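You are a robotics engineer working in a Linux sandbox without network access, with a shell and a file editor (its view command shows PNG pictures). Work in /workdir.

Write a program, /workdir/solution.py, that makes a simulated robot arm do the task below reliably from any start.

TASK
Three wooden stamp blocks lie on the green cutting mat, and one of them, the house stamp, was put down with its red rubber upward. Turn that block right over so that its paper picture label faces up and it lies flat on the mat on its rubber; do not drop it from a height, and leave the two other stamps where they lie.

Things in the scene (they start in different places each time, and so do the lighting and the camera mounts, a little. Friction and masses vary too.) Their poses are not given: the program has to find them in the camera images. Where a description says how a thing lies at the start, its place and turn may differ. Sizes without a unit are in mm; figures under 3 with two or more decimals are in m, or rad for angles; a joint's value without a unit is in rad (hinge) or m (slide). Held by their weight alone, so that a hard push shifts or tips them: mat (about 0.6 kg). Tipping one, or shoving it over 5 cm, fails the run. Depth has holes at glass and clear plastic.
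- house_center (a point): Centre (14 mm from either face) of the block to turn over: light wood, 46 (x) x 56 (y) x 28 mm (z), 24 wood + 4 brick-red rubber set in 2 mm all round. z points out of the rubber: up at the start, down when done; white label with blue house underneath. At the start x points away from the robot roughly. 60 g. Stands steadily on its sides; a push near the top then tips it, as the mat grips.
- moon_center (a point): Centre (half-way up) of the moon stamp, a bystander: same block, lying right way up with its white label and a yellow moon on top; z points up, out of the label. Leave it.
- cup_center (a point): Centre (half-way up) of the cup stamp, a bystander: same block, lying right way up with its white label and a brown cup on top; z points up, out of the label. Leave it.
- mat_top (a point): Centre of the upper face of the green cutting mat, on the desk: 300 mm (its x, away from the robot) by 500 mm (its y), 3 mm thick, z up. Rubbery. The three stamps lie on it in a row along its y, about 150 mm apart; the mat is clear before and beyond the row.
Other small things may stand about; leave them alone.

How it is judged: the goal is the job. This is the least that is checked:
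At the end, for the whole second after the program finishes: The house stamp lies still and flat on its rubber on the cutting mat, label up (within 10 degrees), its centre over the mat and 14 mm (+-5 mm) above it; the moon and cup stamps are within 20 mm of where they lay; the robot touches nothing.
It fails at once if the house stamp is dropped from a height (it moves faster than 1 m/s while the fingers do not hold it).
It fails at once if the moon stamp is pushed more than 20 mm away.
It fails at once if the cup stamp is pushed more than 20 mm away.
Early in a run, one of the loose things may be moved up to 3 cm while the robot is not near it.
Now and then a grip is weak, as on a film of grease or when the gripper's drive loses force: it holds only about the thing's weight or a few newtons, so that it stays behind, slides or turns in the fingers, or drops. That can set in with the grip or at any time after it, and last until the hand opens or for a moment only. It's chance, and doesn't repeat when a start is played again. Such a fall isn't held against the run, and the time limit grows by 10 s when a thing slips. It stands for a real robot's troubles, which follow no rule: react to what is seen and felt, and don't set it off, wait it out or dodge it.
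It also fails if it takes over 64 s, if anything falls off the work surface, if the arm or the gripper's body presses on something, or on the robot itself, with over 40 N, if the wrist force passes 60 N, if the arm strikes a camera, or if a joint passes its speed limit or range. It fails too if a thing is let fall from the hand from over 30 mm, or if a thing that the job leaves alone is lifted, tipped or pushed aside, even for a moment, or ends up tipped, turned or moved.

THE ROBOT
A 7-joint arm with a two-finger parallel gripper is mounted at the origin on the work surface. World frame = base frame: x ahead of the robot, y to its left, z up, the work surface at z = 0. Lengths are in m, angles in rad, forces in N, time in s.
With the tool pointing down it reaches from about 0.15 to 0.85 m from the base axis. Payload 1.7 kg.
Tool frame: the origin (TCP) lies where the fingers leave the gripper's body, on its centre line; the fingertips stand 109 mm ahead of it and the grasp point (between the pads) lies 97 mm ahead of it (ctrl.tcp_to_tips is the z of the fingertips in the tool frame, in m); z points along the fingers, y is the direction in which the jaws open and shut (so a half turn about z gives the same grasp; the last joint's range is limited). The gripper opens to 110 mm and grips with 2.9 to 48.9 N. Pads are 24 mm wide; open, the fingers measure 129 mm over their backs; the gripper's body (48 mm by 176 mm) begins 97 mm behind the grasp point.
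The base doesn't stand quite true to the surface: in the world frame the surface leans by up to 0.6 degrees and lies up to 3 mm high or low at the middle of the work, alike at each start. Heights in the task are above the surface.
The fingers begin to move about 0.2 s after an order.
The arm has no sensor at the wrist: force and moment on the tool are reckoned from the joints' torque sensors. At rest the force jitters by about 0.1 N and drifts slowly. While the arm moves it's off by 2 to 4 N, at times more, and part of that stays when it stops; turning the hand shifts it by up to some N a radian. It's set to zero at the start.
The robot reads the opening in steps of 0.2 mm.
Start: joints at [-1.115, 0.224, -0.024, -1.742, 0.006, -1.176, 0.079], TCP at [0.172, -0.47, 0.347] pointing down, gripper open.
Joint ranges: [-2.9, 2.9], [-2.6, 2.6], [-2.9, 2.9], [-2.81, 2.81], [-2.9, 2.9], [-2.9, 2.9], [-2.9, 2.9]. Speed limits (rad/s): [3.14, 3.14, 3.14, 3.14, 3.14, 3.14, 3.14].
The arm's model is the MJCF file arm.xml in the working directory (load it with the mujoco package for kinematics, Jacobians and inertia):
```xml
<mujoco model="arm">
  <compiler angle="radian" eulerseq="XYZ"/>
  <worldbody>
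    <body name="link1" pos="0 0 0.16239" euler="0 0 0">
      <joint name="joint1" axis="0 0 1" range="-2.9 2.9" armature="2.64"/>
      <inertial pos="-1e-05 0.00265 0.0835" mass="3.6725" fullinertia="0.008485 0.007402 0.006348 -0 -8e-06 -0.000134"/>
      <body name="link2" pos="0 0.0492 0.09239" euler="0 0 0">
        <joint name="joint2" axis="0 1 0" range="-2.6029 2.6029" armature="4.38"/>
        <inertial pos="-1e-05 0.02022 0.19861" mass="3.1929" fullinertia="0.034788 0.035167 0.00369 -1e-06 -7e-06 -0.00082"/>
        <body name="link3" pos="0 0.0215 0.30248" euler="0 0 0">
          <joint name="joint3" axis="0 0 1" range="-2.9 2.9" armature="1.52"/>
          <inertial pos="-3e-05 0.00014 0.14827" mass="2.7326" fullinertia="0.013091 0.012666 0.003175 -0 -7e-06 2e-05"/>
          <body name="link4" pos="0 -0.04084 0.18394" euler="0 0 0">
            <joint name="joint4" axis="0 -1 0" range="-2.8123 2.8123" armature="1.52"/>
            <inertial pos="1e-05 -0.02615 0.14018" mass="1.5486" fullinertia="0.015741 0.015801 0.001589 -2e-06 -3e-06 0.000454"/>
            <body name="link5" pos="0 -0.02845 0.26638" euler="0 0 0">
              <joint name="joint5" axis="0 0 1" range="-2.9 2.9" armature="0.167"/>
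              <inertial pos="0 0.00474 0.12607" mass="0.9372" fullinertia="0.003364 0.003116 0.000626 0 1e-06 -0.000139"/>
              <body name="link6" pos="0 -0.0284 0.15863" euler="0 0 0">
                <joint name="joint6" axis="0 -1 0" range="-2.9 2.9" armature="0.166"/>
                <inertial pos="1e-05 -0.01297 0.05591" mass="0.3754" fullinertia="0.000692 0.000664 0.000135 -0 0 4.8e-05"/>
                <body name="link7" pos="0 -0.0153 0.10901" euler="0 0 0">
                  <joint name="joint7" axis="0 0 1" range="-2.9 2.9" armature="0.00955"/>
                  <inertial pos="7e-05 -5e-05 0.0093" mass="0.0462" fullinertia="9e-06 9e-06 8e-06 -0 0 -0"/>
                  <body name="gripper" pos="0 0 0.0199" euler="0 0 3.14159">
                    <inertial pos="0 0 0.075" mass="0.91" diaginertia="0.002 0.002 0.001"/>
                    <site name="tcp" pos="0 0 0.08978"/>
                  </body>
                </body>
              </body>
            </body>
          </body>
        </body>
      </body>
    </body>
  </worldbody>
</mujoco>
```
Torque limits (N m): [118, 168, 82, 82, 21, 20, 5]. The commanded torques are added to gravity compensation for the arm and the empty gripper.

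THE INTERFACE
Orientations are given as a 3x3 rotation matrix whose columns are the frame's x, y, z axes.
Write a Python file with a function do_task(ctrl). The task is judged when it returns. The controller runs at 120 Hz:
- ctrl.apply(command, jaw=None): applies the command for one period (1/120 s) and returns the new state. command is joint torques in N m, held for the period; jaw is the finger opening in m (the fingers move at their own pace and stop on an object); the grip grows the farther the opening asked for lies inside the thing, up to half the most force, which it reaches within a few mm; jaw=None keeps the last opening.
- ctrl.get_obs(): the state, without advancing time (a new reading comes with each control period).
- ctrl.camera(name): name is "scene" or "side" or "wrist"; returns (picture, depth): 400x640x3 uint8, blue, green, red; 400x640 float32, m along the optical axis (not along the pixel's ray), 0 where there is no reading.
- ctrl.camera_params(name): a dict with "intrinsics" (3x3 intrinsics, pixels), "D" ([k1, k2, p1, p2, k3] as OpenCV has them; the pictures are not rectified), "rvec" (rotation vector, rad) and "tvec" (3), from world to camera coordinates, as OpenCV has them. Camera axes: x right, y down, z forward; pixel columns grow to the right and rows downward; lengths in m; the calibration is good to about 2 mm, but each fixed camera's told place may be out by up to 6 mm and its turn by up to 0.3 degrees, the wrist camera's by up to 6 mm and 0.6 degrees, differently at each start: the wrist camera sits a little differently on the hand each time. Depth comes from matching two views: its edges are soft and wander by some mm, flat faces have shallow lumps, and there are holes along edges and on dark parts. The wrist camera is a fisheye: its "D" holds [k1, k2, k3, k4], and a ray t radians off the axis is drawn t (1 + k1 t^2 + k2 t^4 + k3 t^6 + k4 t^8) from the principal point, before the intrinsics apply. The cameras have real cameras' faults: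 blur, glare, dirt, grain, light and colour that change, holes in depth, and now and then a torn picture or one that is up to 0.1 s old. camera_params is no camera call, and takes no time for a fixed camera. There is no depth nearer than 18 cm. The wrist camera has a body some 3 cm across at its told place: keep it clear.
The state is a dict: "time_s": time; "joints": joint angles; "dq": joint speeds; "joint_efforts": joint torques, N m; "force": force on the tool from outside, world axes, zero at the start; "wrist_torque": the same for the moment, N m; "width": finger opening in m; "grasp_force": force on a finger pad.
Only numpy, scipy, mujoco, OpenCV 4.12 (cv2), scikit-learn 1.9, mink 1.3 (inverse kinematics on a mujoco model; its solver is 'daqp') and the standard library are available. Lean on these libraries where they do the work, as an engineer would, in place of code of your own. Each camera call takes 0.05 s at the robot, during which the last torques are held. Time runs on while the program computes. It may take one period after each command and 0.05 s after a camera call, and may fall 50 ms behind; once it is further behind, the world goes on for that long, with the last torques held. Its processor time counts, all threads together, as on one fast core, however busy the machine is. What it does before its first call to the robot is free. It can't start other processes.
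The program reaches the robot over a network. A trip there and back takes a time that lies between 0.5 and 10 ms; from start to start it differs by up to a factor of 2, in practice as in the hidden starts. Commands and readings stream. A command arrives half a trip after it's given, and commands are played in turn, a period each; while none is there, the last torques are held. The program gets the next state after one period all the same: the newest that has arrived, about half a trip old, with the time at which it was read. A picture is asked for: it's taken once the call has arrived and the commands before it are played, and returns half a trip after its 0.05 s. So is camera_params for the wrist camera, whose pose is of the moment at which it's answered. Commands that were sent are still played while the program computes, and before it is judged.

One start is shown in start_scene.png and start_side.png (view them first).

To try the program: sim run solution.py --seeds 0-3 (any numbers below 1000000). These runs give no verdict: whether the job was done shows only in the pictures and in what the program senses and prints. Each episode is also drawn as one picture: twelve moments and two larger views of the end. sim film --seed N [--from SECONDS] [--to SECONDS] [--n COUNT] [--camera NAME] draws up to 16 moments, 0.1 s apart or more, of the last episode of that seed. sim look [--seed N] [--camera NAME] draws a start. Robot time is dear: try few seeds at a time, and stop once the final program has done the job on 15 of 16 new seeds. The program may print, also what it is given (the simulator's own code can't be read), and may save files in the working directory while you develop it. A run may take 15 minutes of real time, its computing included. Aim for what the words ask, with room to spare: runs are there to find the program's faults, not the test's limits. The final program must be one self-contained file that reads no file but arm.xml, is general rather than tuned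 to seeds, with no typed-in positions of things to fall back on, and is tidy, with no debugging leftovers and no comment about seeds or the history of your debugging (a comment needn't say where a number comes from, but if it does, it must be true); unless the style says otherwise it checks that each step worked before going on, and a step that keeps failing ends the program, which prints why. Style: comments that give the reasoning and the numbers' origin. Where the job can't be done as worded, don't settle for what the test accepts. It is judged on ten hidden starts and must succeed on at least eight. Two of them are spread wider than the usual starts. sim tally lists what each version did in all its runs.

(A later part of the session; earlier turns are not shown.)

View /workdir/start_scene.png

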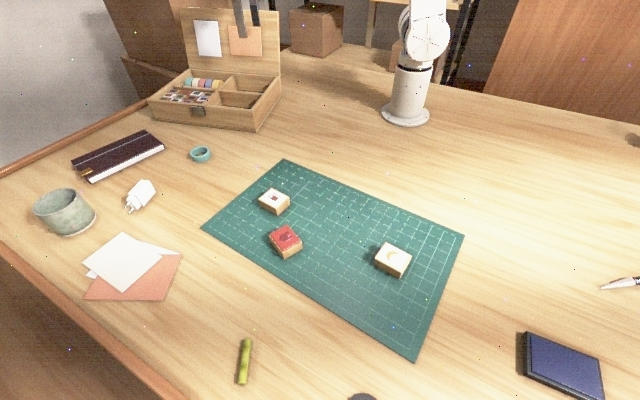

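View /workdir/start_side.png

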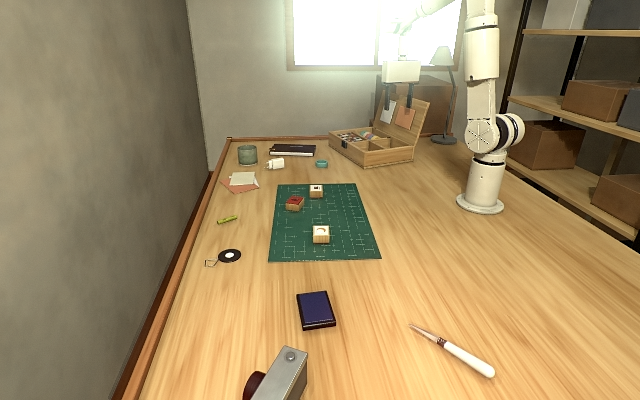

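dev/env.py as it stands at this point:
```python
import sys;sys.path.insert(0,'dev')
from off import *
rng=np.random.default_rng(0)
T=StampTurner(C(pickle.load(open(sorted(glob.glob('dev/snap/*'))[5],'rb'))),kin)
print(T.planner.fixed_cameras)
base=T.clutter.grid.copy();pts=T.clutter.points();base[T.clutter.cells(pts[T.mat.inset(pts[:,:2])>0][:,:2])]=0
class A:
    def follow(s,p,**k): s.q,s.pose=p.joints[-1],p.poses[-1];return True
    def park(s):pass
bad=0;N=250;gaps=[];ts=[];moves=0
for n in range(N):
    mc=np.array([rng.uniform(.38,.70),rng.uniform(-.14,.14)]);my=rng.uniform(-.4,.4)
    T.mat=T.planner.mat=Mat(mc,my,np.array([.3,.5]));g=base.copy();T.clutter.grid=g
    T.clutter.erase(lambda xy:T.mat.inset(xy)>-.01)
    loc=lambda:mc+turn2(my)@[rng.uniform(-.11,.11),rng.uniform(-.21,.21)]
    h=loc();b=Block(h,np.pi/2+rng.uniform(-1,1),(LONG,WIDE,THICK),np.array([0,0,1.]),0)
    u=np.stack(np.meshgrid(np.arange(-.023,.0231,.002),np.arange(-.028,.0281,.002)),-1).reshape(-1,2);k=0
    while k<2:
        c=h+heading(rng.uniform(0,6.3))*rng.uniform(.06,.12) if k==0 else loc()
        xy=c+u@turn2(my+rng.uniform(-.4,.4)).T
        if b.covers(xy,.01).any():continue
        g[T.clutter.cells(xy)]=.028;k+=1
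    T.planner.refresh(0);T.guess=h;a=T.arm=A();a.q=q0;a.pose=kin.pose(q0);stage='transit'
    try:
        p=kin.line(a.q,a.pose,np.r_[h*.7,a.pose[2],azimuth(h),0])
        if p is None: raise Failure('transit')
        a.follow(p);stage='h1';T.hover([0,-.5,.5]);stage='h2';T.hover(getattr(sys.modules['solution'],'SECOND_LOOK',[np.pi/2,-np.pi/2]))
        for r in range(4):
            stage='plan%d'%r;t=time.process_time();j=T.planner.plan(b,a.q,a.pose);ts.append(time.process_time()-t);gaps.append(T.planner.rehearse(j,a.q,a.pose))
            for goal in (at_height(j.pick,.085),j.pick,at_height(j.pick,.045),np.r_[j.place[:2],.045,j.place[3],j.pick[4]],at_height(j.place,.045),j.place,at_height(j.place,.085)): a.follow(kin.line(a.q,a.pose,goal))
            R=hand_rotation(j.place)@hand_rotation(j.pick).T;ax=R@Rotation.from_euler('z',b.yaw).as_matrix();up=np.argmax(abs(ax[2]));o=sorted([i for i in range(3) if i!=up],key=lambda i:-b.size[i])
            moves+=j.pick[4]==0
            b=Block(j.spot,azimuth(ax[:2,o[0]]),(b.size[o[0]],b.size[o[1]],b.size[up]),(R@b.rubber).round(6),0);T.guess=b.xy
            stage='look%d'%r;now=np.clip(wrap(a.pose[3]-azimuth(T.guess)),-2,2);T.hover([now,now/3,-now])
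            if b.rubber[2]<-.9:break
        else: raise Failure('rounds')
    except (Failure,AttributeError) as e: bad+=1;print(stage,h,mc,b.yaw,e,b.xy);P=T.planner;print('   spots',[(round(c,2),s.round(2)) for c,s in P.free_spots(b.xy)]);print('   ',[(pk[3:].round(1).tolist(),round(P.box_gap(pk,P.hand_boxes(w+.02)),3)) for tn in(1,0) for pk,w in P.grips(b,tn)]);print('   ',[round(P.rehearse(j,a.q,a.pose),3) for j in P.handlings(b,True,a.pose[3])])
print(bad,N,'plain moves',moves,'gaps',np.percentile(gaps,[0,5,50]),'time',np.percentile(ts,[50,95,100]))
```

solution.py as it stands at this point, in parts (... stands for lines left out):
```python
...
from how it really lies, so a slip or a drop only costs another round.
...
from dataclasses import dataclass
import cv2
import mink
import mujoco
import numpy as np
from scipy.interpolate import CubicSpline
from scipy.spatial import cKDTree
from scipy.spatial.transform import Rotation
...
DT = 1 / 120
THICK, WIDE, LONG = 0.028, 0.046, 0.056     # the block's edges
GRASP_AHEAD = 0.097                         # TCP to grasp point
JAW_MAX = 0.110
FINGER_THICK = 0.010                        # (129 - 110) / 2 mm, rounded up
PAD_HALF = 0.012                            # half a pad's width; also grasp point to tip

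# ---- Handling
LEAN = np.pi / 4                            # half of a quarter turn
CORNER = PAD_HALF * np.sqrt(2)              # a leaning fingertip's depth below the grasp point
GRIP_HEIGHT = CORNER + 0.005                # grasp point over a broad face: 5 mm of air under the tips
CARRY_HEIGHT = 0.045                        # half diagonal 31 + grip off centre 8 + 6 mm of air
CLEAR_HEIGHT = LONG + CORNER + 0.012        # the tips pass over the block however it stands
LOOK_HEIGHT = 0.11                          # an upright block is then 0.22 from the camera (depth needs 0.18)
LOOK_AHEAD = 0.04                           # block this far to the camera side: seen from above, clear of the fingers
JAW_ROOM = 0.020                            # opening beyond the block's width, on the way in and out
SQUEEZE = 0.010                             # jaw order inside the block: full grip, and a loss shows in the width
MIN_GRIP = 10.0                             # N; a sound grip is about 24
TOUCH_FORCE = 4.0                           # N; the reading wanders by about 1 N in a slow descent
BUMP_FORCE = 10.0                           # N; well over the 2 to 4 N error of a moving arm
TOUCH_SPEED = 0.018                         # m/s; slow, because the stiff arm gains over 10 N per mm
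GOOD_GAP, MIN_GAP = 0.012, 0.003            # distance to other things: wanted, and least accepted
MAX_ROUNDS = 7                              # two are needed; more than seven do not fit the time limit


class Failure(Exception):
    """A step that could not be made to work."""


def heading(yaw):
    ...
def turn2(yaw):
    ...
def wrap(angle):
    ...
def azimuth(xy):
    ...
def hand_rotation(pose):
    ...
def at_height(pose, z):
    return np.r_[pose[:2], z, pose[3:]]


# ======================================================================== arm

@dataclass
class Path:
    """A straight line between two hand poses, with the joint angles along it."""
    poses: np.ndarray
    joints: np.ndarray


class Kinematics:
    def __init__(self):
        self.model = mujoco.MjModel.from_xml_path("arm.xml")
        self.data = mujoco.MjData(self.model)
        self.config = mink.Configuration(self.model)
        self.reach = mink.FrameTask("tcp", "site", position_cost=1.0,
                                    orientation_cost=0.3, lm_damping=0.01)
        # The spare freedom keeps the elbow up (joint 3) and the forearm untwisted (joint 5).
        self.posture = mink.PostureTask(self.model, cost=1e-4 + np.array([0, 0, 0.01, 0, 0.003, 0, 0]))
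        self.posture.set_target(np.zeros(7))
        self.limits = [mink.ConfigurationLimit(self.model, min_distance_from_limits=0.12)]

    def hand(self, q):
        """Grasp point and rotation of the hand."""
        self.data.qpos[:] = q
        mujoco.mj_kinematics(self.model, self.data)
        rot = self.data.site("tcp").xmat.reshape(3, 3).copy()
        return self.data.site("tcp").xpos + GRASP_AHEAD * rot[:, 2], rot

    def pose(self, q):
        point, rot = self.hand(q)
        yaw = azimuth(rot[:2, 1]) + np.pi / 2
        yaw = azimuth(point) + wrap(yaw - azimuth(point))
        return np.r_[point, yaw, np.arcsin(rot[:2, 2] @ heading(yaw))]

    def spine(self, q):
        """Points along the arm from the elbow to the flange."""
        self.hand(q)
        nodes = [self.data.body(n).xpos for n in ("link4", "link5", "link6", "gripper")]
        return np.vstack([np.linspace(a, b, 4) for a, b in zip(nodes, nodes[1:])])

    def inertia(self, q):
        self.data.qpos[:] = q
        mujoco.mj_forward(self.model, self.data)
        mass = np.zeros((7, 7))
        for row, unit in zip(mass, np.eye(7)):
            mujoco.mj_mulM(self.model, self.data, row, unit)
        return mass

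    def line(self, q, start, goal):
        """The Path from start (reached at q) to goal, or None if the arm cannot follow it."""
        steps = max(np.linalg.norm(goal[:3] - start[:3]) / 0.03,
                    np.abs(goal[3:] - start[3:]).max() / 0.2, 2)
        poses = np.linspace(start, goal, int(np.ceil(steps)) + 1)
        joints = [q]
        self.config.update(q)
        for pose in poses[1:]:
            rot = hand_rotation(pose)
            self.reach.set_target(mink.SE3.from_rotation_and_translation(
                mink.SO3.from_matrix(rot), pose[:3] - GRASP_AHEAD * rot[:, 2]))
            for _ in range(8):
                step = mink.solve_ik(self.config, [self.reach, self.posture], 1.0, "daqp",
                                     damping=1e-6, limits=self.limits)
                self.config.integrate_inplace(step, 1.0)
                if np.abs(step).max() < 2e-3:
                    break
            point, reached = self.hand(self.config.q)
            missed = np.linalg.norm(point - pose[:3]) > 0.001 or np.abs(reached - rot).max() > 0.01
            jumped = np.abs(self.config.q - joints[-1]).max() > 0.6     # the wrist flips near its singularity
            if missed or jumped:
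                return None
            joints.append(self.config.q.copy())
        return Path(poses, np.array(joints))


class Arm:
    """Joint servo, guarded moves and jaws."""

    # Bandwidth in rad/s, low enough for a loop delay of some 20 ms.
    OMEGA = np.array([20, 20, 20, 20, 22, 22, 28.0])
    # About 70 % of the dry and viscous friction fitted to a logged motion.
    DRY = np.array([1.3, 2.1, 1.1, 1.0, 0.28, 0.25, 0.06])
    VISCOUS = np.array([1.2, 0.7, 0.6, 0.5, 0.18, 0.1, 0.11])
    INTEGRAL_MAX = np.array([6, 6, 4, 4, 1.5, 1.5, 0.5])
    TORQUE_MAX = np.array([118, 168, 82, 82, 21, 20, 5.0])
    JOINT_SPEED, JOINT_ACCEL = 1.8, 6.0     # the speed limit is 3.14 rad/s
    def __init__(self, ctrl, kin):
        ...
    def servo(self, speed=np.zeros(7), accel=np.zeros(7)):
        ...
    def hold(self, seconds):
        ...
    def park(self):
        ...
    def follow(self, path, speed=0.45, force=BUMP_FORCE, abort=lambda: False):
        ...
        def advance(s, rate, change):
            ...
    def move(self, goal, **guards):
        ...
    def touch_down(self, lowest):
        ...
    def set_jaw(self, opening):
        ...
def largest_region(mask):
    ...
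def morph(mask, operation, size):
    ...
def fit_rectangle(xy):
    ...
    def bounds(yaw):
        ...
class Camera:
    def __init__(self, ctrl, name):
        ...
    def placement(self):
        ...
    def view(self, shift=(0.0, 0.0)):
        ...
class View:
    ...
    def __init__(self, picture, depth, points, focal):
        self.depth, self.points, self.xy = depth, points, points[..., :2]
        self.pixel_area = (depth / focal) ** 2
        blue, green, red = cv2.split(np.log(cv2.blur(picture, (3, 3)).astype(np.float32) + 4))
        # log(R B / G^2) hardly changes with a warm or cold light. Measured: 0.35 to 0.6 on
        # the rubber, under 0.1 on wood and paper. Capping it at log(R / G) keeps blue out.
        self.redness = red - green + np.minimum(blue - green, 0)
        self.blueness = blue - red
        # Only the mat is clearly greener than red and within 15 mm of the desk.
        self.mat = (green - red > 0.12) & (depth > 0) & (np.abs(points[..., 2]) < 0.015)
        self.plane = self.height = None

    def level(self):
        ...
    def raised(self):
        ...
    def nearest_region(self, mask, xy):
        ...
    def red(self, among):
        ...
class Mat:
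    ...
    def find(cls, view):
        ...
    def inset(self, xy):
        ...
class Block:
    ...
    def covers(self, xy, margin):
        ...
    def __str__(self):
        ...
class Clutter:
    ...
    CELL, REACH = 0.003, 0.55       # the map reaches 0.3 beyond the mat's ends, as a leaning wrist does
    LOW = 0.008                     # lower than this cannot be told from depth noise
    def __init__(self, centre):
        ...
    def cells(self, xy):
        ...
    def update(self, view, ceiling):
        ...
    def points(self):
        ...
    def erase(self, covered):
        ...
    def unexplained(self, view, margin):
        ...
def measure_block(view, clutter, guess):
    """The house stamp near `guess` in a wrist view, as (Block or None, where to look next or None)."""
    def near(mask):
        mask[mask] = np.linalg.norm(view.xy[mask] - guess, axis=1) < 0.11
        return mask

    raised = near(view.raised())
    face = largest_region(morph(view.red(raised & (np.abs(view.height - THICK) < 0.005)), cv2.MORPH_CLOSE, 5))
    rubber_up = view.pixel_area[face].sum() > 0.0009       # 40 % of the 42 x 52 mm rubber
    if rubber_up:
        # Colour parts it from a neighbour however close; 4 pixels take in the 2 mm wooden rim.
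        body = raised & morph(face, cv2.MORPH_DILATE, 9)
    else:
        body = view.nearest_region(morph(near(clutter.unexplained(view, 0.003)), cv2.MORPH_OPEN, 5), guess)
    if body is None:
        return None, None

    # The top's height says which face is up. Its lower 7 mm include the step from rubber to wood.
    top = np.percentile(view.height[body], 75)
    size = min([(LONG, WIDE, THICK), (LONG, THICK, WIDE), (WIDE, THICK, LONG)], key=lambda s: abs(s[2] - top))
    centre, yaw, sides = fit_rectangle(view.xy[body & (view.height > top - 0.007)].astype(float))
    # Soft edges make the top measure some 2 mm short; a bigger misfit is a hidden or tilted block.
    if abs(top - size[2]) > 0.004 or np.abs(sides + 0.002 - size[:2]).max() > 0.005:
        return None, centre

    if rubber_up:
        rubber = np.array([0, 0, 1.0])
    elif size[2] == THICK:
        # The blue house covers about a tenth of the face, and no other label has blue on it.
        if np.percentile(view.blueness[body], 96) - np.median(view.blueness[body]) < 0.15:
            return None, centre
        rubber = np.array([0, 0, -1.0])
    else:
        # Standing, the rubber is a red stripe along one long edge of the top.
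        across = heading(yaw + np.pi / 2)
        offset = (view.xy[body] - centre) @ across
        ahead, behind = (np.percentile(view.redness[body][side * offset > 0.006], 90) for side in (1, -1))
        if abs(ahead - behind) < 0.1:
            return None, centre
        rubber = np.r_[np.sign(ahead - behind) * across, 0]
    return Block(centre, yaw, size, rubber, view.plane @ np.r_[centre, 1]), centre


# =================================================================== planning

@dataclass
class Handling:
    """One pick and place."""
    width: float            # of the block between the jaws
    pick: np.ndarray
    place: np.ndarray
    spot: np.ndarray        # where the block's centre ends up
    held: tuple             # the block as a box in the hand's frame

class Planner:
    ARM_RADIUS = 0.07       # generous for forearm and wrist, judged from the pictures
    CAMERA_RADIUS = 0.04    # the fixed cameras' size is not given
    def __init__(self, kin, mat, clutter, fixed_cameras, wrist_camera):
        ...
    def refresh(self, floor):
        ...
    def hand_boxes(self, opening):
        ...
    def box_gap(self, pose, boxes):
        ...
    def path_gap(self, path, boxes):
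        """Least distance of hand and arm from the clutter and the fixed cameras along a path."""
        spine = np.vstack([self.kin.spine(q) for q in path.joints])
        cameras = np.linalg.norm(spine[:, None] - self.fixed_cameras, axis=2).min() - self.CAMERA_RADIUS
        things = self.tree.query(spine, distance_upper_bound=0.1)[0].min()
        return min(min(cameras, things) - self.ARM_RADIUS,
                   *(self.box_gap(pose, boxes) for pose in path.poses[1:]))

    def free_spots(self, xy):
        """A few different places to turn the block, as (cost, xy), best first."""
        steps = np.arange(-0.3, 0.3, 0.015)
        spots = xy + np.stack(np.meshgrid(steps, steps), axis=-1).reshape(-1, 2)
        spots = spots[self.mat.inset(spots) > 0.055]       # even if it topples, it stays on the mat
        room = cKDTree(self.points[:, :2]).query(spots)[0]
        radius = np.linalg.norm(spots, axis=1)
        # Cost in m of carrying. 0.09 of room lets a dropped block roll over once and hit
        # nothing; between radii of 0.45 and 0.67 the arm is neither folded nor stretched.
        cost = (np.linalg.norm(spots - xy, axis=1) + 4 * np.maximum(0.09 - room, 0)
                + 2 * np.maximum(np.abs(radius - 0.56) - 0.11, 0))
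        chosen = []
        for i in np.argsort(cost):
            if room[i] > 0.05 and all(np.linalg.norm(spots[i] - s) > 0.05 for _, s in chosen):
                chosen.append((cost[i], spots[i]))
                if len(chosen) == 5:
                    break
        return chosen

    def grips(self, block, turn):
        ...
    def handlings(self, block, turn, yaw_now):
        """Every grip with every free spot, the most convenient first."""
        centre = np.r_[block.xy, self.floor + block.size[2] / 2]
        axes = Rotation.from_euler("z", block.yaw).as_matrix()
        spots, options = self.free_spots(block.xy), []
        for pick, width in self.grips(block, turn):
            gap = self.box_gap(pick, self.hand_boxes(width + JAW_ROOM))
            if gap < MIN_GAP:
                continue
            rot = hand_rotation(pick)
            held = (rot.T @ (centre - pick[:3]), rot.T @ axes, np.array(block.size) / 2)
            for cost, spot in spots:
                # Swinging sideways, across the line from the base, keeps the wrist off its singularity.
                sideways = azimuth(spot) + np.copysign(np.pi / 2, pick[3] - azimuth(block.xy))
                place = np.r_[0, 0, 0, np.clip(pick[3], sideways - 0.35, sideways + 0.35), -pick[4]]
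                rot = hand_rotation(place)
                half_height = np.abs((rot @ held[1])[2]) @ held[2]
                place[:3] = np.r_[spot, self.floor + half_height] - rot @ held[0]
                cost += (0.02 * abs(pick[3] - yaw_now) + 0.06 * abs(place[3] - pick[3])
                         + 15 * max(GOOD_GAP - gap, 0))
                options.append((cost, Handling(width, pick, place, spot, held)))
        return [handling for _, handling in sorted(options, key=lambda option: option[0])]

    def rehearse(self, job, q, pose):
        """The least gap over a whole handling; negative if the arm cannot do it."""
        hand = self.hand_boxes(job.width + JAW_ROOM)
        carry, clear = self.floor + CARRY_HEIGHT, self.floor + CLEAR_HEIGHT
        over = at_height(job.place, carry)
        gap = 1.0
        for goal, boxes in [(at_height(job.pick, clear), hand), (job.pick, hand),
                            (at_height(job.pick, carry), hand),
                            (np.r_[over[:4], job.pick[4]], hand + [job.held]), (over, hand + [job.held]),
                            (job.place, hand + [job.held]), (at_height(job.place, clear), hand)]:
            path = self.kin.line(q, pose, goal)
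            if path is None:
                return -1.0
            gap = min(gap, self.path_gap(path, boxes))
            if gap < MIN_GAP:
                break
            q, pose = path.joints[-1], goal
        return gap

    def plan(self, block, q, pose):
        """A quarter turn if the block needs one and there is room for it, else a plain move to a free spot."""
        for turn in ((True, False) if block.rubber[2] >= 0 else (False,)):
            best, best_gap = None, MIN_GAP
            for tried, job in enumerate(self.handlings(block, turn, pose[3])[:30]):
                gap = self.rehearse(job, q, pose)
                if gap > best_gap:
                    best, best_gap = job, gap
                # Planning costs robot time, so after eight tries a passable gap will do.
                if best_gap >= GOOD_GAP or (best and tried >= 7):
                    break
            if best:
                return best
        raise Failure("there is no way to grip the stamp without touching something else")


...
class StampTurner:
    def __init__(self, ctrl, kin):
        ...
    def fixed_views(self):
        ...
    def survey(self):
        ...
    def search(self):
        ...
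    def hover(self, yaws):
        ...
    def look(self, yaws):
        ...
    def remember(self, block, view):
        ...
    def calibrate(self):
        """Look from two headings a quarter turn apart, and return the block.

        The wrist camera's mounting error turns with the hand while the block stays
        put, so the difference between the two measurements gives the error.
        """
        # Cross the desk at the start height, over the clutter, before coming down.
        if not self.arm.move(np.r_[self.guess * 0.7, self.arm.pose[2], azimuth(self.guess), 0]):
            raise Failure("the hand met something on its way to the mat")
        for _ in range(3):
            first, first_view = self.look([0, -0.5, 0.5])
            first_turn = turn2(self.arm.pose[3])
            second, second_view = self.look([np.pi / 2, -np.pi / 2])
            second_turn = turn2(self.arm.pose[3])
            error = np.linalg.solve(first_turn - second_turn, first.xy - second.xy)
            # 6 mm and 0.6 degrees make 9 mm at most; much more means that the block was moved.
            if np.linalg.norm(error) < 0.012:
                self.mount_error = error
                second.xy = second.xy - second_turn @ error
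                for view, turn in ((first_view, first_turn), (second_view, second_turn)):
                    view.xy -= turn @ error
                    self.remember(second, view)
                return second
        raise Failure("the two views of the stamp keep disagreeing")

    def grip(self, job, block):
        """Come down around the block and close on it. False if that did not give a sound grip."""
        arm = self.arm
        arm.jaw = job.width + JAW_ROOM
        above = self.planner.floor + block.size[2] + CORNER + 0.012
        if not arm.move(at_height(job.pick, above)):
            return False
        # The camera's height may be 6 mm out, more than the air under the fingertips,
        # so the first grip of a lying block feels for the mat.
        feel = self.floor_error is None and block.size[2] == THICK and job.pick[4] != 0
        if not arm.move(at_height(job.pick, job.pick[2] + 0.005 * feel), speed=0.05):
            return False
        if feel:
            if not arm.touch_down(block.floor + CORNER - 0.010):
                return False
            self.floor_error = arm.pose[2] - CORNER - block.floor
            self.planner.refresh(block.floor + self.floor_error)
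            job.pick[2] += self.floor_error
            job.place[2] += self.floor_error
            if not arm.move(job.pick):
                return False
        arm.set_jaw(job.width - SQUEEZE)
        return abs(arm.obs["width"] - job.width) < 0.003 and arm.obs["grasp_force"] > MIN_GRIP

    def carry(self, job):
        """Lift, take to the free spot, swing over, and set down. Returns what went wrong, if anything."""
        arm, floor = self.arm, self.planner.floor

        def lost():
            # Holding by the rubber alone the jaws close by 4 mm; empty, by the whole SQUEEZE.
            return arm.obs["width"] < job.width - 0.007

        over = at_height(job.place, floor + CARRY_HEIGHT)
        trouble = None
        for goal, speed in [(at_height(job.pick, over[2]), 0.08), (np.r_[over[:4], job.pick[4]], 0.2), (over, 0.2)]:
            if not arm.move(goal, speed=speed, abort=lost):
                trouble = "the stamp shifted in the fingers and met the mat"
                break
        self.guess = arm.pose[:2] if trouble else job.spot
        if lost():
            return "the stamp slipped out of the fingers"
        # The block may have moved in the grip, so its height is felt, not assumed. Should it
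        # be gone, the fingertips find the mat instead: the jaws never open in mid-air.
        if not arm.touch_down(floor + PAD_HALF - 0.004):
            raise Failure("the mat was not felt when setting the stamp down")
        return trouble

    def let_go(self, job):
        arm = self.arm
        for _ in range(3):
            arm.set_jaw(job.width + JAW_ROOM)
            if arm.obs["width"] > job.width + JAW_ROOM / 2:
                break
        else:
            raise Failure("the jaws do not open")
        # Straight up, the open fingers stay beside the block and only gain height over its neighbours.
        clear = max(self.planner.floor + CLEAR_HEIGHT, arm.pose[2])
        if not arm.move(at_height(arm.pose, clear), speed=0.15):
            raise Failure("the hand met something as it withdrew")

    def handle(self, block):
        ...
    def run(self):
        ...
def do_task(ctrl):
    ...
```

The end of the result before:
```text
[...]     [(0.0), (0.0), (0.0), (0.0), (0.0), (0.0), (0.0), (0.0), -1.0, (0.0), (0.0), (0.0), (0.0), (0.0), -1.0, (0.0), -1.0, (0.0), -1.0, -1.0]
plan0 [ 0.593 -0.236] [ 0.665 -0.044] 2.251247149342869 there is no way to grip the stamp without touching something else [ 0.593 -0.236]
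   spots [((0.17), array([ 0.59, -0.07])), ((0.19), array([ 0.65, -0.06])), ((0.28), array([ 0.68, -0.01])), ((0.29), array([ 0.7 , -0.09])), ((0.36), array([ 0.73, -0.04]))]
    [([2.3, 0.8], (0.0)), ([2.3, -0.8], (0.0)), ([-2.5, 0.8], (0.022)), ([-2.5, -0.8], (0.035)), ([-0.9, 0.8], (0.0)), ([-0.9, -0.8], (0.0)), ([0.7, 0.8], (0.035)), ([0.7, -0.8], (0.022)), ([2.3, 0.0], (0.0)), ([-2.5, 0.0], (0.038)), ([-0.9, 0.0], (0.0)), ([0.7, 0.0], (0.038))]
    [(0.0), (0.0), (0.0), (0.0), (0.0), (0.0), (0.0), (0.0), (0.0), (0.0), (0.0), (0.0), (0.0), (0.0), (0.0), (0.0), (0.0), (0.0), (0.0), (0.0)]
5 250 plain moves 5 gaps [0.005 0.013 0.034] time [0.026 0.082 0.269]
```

```bash
cd /workdir && python - <<'EOF'
s=open('solution.py').read()
def rep(a,b):
    global s
    assert s.count(a)==1,a
    s=s.replace(a,b)
rep('''CLEAR_HEIGHT = ''','''HOP_HEIGHT = LONG / 2 + THICK + 0.010       # carries even an upright block 10 mm over another stamp
CLEAR_HEIGHT = ''')
rep('''JAW_ROOM = 0.020                            # opening beyond the block's width, on the way in and out
''','''JAW_ROOMS = (0.020, 0.010)                  # opening beyond the block's width: usual, and beside a neighbour
''')
rep('''    pick: np.ndarray
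    place: np.ndarray
    spot: np.ndarray        # where the block's centre ends up
    held: tuple             # the block as a box in the hand's frame
''','''    opening: float          # of the jaws on the way in and out
    pick: np.ndarray
    place: np.ndarray
    lift: float             # height of the grasp point over the mat on the way
    spot: np.ndarray        # where the block's centre ends up
    held: tuple             # the block as a box in the hand's frame

    def carrying(self, floor):
        """Hand poses after lifting, after reaching the spot, and after swinging over there."""
        return [at_height(self.pick, floor + self.lift),
                np.r_[self.place[:2], floor + self.lift, self.place[3], self.pick[4]],
                at_height(self.place, floor + CARRY_HEIGHT)]
''')
rep('''    def free_spots(self, xy):
        """A few different places to turn the block, as (cost, xy), best first."""''','''    def free_spots(self, xy, least_move):
        """A few different places to turn the block, as (cost, xy), best first."""''')
rep('''        room = cKDTree(self.points[:, :2]).query(spots)[0]
''','''        spots = spots[np.linalg.norm(spots - xy, axis=1) >= least_move]
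        room = cKDTree(self.points[:, :2]).query(spots)[0]
        # The leaning hand passes over stamps, but needs another 0.1 beside anything tall.
        tall = self.points[self.points[:, 2] > self.floor + 0.05]
        room = np.minimum(room, cKDTree(tall[:, :2]).query(spots)[0] - 0.1)
''')
rep('''        spots, options = self.free_spots(block.xy), []
        for pick, width in self.grips(block, turn):
            gap = self.box_gap(pick, self.hand_boxes(width + JAW_ROOM))
            if gap < MIN_GAP:
''','''        spots, options = self.free_spots(block.xy, 0 if turn else 0.04), []
        for pick, width in self.grips(block, turn):
            for room in JAW_ROOMS:
                gap = self.box_gap(pick, self.hand_boxes(width + room))
                if gap > GOOD_GAP / 2:
                    break
            if gap < MIN_GAP:
''')
rep('''                         + 15 * max(GOOD_GAP - gap, 0))
                options.append((cost, Handling(width, pick, place, spot, held)))
''','''                         + 15 * (max(GOOD_GAP - gap, 0) + JAW_ROOMS[0] - room))
                # Going over a neighbour is a last resort, as a slip would drop the block on it.
                for lift, risk in ((CARRY_HEIGHT, 0), (HOP_HEIGHT, 0.3)):
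                    options.append((cost + risk, Handling(width, width + room, pick, place, lift, spot, held)))
''')
rep('''        hand = self.hand_boxes(job.width + JAW_ROOM)
        carry, clear = self.floor + CARRY_HEIGHT, self.floor + CLEAR_HEIGHT
        over = at_height(job.place, carry)
        gap = 1.0
        for goal, boxes in [(at_height(job.pick, clear), hand), (job.pick, hand),
                            (at_height(job.pick, carry), hand),
                            (np.r_[over[:4], job.pick[4]], hand + [job.held]), (over, hand + [job.held]),
                            (job.place, hand + [job.held]), (at_height(job.place, clear), hand)]:
''','''        hand = self.hand_boxes(job.opening)
        loaded, clear = hand + [job.held], self.floor + CLEAR_HEIGHT
        lifted, arrived, swung = job.carrying(self.floor)
        gap = 1.0
        for goal, boxes in [(at_height(job.pick, clear), hand), (job.pick, hand), (lifted, hand),
                            (arrived, loaded), (swung, loaded), (job.place, loaded),
                            (at_height(job.place, clear), hand)]:
''')
rep("pose[3])[:30])","pose[3])[:40])")
rep('''        arm.jaw = job.width + JAW_ROOM
''','''        arm.jaw = job.opening
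''')
rep('''        over = at_height(job.place, floor + CARRY_HEIGHT)
        trouble = None
        for goal, speed in [(at_height(job.pick, over[2]), 0.08), (np.r_[over[:4], job.pick[4]], 0.2), (over, 0.2)]:
''','''        trouble = None
        for goal, speed in zip(job.carrying(floor), (0.08, 0.2, 0.2)):
''')
rep('''            arm.set_jaw(job.width + JAW_ROOM)
            if arm.obs["width"] > job.width + JAW_ROOM / 2:
''','''            arm.set_jaw(job.opening)
            if arm.obs["width"] > job.opening - 0.003:
''')
rep("self.look([np.pi / 2, -np.pi / 2])","self.look([np.pi / 2, -np.pi / 2, 1.0, -1.0])")
open('solution.py','w').write(s)
s=open('dev/env.py').read()
s=s.replace("P.free_spots(b.xy)","P.free_spots(b.xy,0)").replace("at_height(j.pick,.045),np.r_[j.place[:2],.045,j.place[3],j.pick[4]],at_height(j.place,.045)","*j.carrying(0)").replace("N=250","N=500;hop=0").replace("moves+=j.pick[4]==0","moves+=j.pick[4]==0;hop+=j.lift>.05").replace("'plain moves',moves","'plain moves',moves,'hop',hop")
open('dev/env.py','w').write(s)
EOF
OMP_NUM_THREADS=1 python dev/env.py | sed 's/np.float64//g'
```

```text
[[0.918 0.199 0.484]
 [0.714 1.02  0.577]]
0 500 plain moves 4 hop 7 gaps [0.005 0.013 0.034] time [0.026 0.083 1.067]
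```

```bash
cd /workdir && python - <<'EOF'
import pickle,glob,numpy as np
a=[];b=[]
for f in glob.glob('dev/log/*.pkl'):
    log,shots,ev=pickle.load(open(f,'rb'))
    for t0,t1,n0,n1,p0,p1,p,r,F in ev:
        x=np.array([o['force'][2] for o,_ in log[n0-1:n1]]);u=x[0];R=[]
        for v in x: u+=(v-u)/48;R.append(v-u)
        if F==4: a.append(max(R[:min(len(R)-15,100)]))
        else: b.append(max(R))
print(len(a),np.sort(a)[-8:].round(1),len(b),np.sort(b)[-8:].round(1))
EOF
python - <<'EOF'
s=open('/workdir/solution.py').read()
def rep(a,b):
    global s
    assert s.count(a)==1,a
    s=s.replace(a,b)
rep('''        if not arm.touch_down(floor + PAD_HALF - 0.004):
            raise Failure("the mat was not felt when setting the stamp down")
''','''        # An early touch is tried once more, since a real one repeats and a stray reading does not.
        for _ in range(2):
            if not arm.touch_down(floor + PAD_HALF - 0.004):
                raise Failure("the mat was not felt when setting the stamp down")
            if arm.pose[2] < job.place[2] + 0.005:
                break
''')
rep("# two are needed; more than seven do not fit the time limit","# two are needed; at 9 s each, seven use up the time limit")
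rep("Measured: 0.35 to 0.6 on","Measured: 0.3 to 0.7 on")
rep("# About 70 % of the dry and viscous friction fitted to a logged motion.","# Dry and viscous friction as fitted to a logged motion, less 15 to 35 % so as not to overdo it.")
rep("# N; the reading wanders by about 1 N in a slow descent","# N; the reading wanders by 1 to 2 N in a slow descent")
open('/workdir/solution.py','w').write(s)
EOF
cd /workdir; sim run solution.py --seeds 100-107
```

```text
35 [1.2 1.3 1.4 1.5 1.5 1.6 1.6 1.8] 231 [3.5 3.5 3.6 3.7 3.7 3.8 3.9 4.6]
seed 100: ran (24.87 s, 0.13 s of it while the program computed)
  peaks (forces smoothed over 0.04 s; joint_speed as a share of its limit): {'wrist_N': 4.1, 'joint_speed': 0.58}
  printed:
    4.5 s: the house stamp is rubber up at (0.5406, -0.0754)
    14.1 s: the house stamp is on a side, 56 mm tall at (0.5401, -0.0753)
    23.5 s: the house stamp is label up at (0.5400, -0.0750)
    done
seed 101: ran (24.31 s, 0.19 s of it while the program computed)
  peaks (forces smoothed over 0.04 s; joint_speed as a share of its limit): {'wrist_N': 4.04, 'joint_speed': 0.58}
  printed:
    4.8 s: the house stamp is rubber up at (0.6805, 0.0454)
    14.0 s: the house stamp is on a side, 56 mm tall at (0.6655, 0.0459)
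    22.9 s: the house stamp is label up at (0.6656, 0.0464)
    done
seed 102: ran (26.07 s, 0.25 s of it while the program computed)
  peaks (forces smoothed over 0.04 s; joint_speed as a share of its limit): {'wrist_N': 4.91, 'joint_speed': 0.57}
  printed:
    4.8 s: the house stamp is rubber up at (0.4651, 0.0359)
    14.7 s: the house stamp is on a side, 56 mm tall at (0.4646, 0.0359)
    24.7 s: the house stamp is label up at (0.4649, 0.0368)
    done
seed 103: ran (24.98 s, 0.26 s of it while the program computed)
  peaks (forces smoothed over 0.04 s; joint_speed as a share of its limit): {'wrist_N': 3.58, 'joint_speed': 0.58}
  printed:
    4.3 s: the house stamp is rubber up at (0.5256, -0.2238)
    14.1 s: the house stamp is on a side, 56 mm tall at (0.5258, -0.2082)
    23.6 s: the house stamp is label up at (0.5255, -0.2075)
    done
seed 104: ran (25.24 s, 0.2 s of it while the program computed)
  peaks (forces smoothed over 0.04 s; joint_speed as a share of its limit): {'wrist_N': 3.72, 'joint_speed': 0.58}
  printed:
    4.8 s: the house stamp is rubber up at (0.6977, 0.0047)
    14.8 s: the house stamp is on a side, 56 mm tall at (0.6832, 0.0204)
    23.8 s: the house stamp is label up at (0.6687, 0.0360)
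    done
seed 105: ran (26.62 s, 0.2 s of it while the program computed)
  peaks (forces smoothed over 0.04 s; joint_speed as a share of its limit): {'wrist_N': 4.29, 'joint_speed': 0.57}
  printed:
    5.1 s: the house stamp is rubber up at (0.4005, 0.1636)
    15.2 s: the house stamp is on a side, 56 mm tall at (0.4311, 0.1639)
    25.2 s: the house stamp is label up at (0.4317, 0.1644)
    done
seed 106: ran (24.87 s, 0.29 s of it while the program computed)
  peaks (forces smoothed over 0.04 s; joint_speed as a share of its limit): {'wrist_N': 3.92, 'joint_speed': 0.58}
  printed:
    4.5 s: the house stamp is rubber up at (0.5503, -0.1251)
    14.0 s: the house stamp is on a side, 56 mm tall at (0.5497, -0.1128)
    23.4 s: the house stamp is label up at (0.5498, -0.0974)
    done
seed 107: ran (26.19 s, 0.18 s of it while the program computed)
  peaks (forces smoothed over 0.04 s; joint_speed as a share of its limit): {'wrist_N': 4.09, 'joint_speed': 0.57}
  printed:
    4.4 s: the house stamp is rubber up at (0.4855, -0.1544)
    14.8 s: the house stamp is on a side, 56 mm tall at (0.4859, -0.1539)
    24.8 s: the house stamp is label up at (0.4868, -0.1532)
    done
seed 100 drawn, picture: /workdir/pics/film_37_100.png
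seed 101 drawn, picture: /workdir/pics/film_37_101.png
seed 102 drawn, picture: /workdir/pics/film_37_102.png
seed 103 drawn, picture: /workdir/pics/film_37_103.png
seed 104 drawn, picture: /workdir/pics/film_37_104.png
seed 105 drawn, picture: /workdir/pics/film_37_105.png
seed 106 drawn, picture: /workdir/pics/film_37_106.png
seed 107 drawn, picture: /workdir/pics/film_37_107.png
8 run
```

```bash
cd /workdir; sim run solution.py --seeds 108-115; python - <<'EOF'
import glob,cv2,numpy as np
rows=[]
for s in range(100,116):
    im=cv2.imread(glob.glob(f'pics/film_*_{s}.png')[0])
    a=im[0:225,0:300];b=im[450:675,900:1200];c=cv2.resize(im[675:,:600],(300,225))
    rows.append(np.hstack([a,b,c]));cv2.putText(rows[-1],str(s),(5,215),0,.7,(0,0,255),2)
cv2.imwrite('m.png',np.hstack([np.vstack(rows[:8]),np.vstack(rows[8:])]))
EOF
```

View /workdir/m.png

```text
seed 108: ran (26.42 s, 0.27 s of it while the program computed)
  peaks (forces smoothed over 0.04 s; joint_speed as a share of its limit): {'wrist_N': 5.07, 'joint_speed': 0.57}
  printed:
    4.7 s: the house stamp is rubber up at (0.4601, -0.0470)
    15.0 s: the house stamp is on a side, 56 mm tall at (0.4602, -0.0466)
    25.0 s: the house stamp is label up at (0.4605, -0.0458)
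    done
seed 109: ran (26.39 s, 0.13 s of it while the program computed)
  peaks (forces smoothed over 0.04 s; joint_speed as a share of its limit): {'wrist_N': 4.42, 'joint_speed': 0.58}
  printed:
    4.4 s: the house stamp is rubber up at (0.5709, -0.1856)
    15.1 s: the house stamp is on a side, 56 mm tall at (0.5705, -0.1850)
    25.0 s: the house stamp is label up at (0.5705, -0.1843)
    done
seed 110: ran (25.0 s, 0.27 s of it while the program computed)
  peaks (forces smoothed over 0.04 s; joint_speed as a share of its limit): {'wrist_N': 3.37, 'joint_speed': 0.58}
  printed:
    4.6 s: the house stamp is rubber up at (0.6439, -0.0707)
    14.4 s: the house stamp is on a side, 56 mm tall at (0.6441, -0.0551)
    23.6 s: the house stamp is label up at (0.6443, -0.0544)
    done
seed 111: ran (26.14 s, 0.19 s of it while the program computed)
  peaks (forces smoothed over 0.04 s; joint_speed as a share of its limit): {'wrist_N': 3.7, 'joint_speed': 0.58}
  printed:
    4.8 s: the house stamp is rubber up at (0.4859, 0.0946)
    14.8 s: the house stamp is on a side, 56 mm tall at (0.4859, 0.0947)
    24.7 s: the house stamp is label up at (0.4867, 0.0948)
    done
seed 112: ran (26.82 s, 0.22 s of it while the program computed)
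  peaks (forces smoothed over 0.04 s; joint_speed as a share of its limit): {'wrist_N': 3.9, 'joint_speed': 0.58}
  printed:
    5.0 s: the house stamp is rubber up at (0.4304, 0.1647)
    15.4 s: the house stamp is on a side, 56 mm tall at (0.4603, 0.1651)
    25.4 s: the house stamp is label up at (0.4601, 0.1655)
    done
seed 113: ran (25.57 s, 0.23 s of it while the program computed)
  peaks (forces smoothed over 0.04 s; joint_speed as a share of its limit): {'wrist_N': 3.46, 'joint_speed': 0.57}
  printed:
    5.1 s: the house stamp is rubber up at (0.5619, 0.2135)
    14.8 s: the house stamp is on a side, 56 mm tall at (0.5616, 0.2142)
    24.2 s: the house stamp is label up at (0.5609, 0.2150)
    done
seed 114: ran (24.85 s, 0.26 s of it while the program computed)
  peaks (forces smoothed over 0.04 s; joint_speed as a share of its limit): {'wrist_N': 3.83, 'joint_speed': 0.57}
  printed:
    4.8 s: the house stamp is rubber up at (0.6331, 0.0475)
    13.9 s: the house stamp is on a side, 56 mm tall at (0.6330, 0.0631)
    23.4 s: the house stamp is label up at (0.6328, 0.0636)
    done
seed 115: ran (26.75 s, 0.28 s of it while the program computed)
  peaks (forces smoothed over 0.04 s; joint_speed as a share of its limit): {'wrist_N': 4.11, 'joint_speed': 0.58}
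  printed:
    5.2 s: the house stamp is rubber up at (0.3814, 0.2221)
    15.2 s: the house stamp is on a side, 56 mm tall at (0.3966, 0.2226)
    25.3 s: the house stamp is label up at (0.3976, 0.2181)
    done
seed 108 drawn, picture: /workdir/pics/film_45_108.png
seed 109 drawn, picture: /workdir/pics/film_45_109.png
seed 110 drawn, picture: /workdir/pics/film_45_110.png
seed 111 drawn, picture: /workdir/pics/film_45_111.png
seed 112 drawn, picture: /workdir/pics/film_45_112.png
seed 113 drawn, picture: /workdir/pics/film_45_113.png
seed 114 drawn, picture: /workdir/pics/film_45_114.png
seed 115 drawn, picture: /workdir/pics/film_45_115.png
8 run
```

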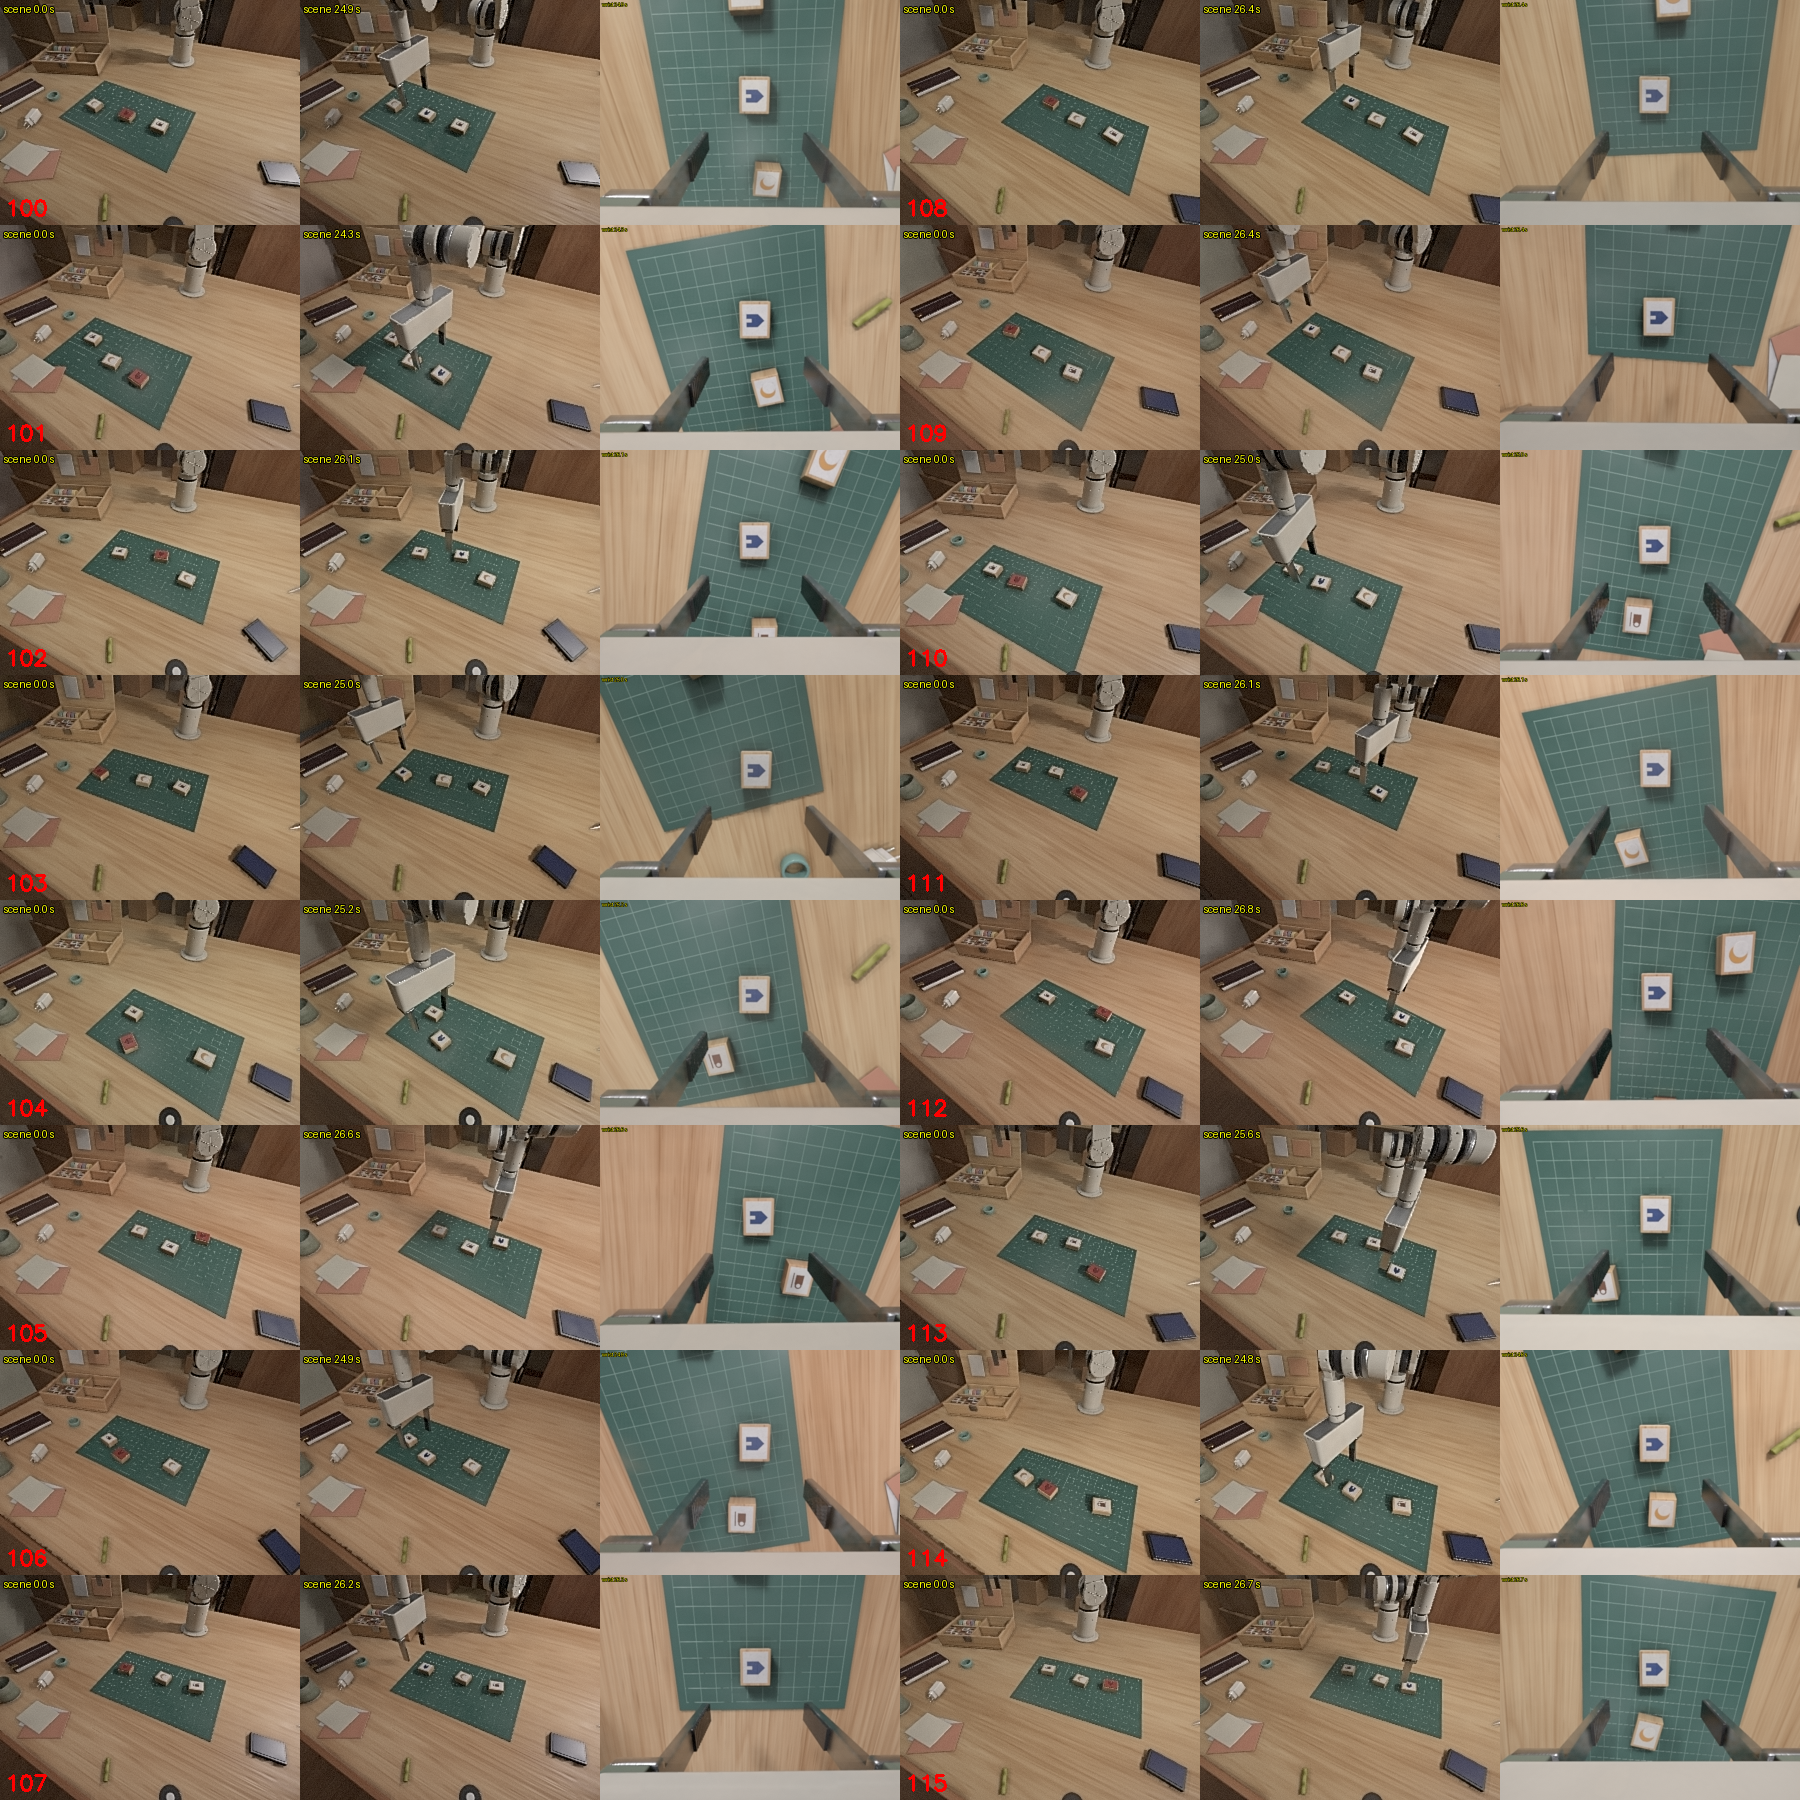

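```bash
cd /workdir; sim film --seed 115 --from 17.5 --to 24 --n 16 --camera wrist; cp "$(ls -t pics/part_*_115.png | head -1)" m.png; sim tally; python -m pyflakes solution.py 2>/dev/null; grep -n -i -E "seed|debug|open\(" solution.py; wc -l solution.py
```

View /workdir/m.png

```text
picture: /workdir/pics/part_2_115.png
version 1, dev/probe.py: 1 runs, on seeds 1; peak wrist force 9 N, highest fall 0 mm, largest shift of a thing to be left alone 0 mm
version 2, dev/snap.py: 16 runs, on seeds 2-17; peak wrist force 0 N, highest fall 0 mm, largest shift of a thing to be left alone 0 mm
version 3, dev/t.py: 2 runs, on seeds 0-1; peak wrist force 4 N, highest fall 0 mm, largest shift of a thing to be left alone 0 mm
version 4, dev/t.py: 6 runs, on seeds 2-7; peak wrist force 5 N, highest fall 0 mm, largest shift of a thing to be left alone 0 mm
version 5, dev/t20.py: 1 runs, on seeds 20; peak wrist force 4 N, highest fall 4 mm, largest shift of a thing to be left alone 0 mm
version 6, dev/t21.py: 1 runs, on seeds 21; peak wrist force 4 N, highest fall 2 mm, largest shift of a thing to be left alone 0 mm
version 7, dev/t22.py: 1 runs, on seeds 22; peak wrist force 6 N, highest fall 3 mm, largest shift of a thing to be left alone 0 mm
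version 8, dev/t23.py: 1 runs, on seeds 23; peak wrist force 3 N, highest fall 7 mm, largest shift of a thing to be left alone 0 mm
version 9, solution.py as it stands: 16 runs, on seeds 100-115; peak wrist force 5 N, highest fall 0 mm, largest shift of a thing to be left alone 0 mm
855 solution.py
```

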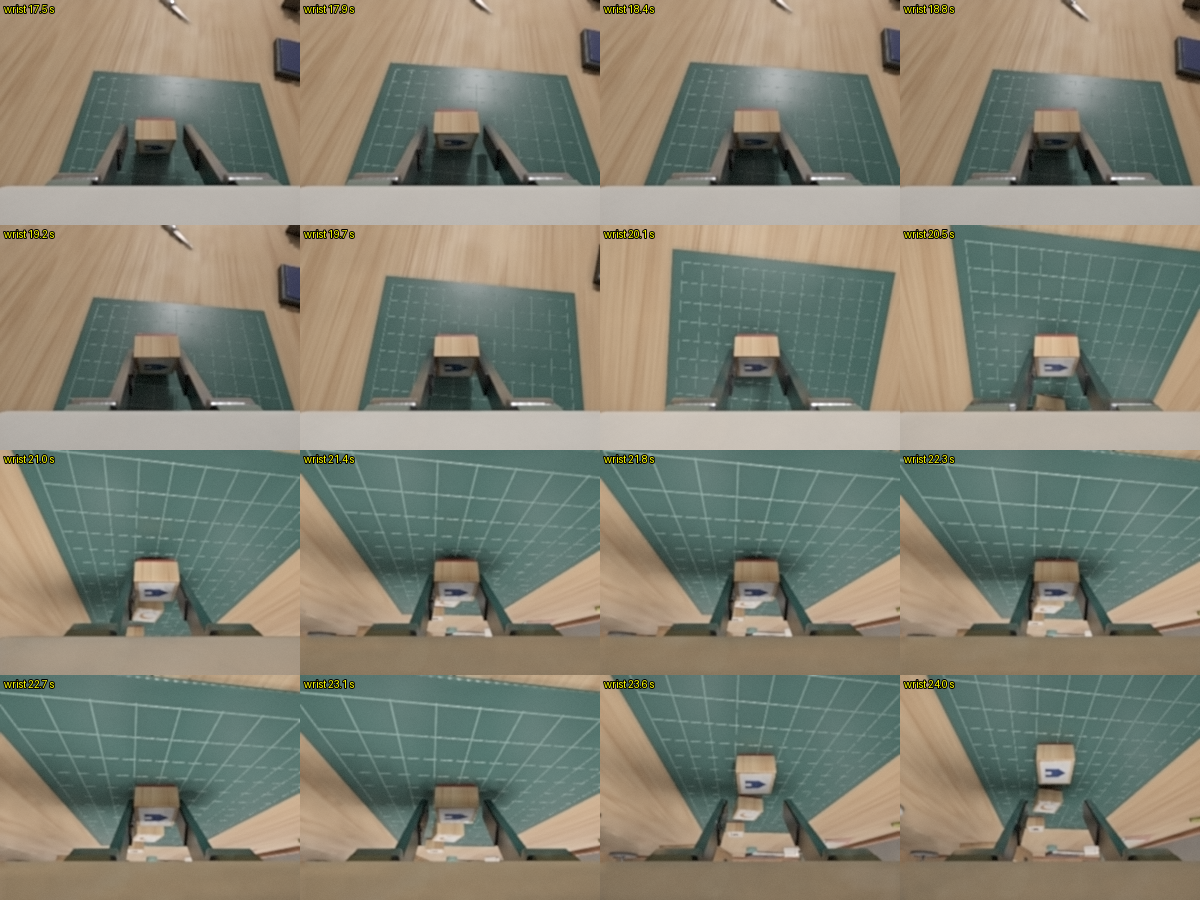

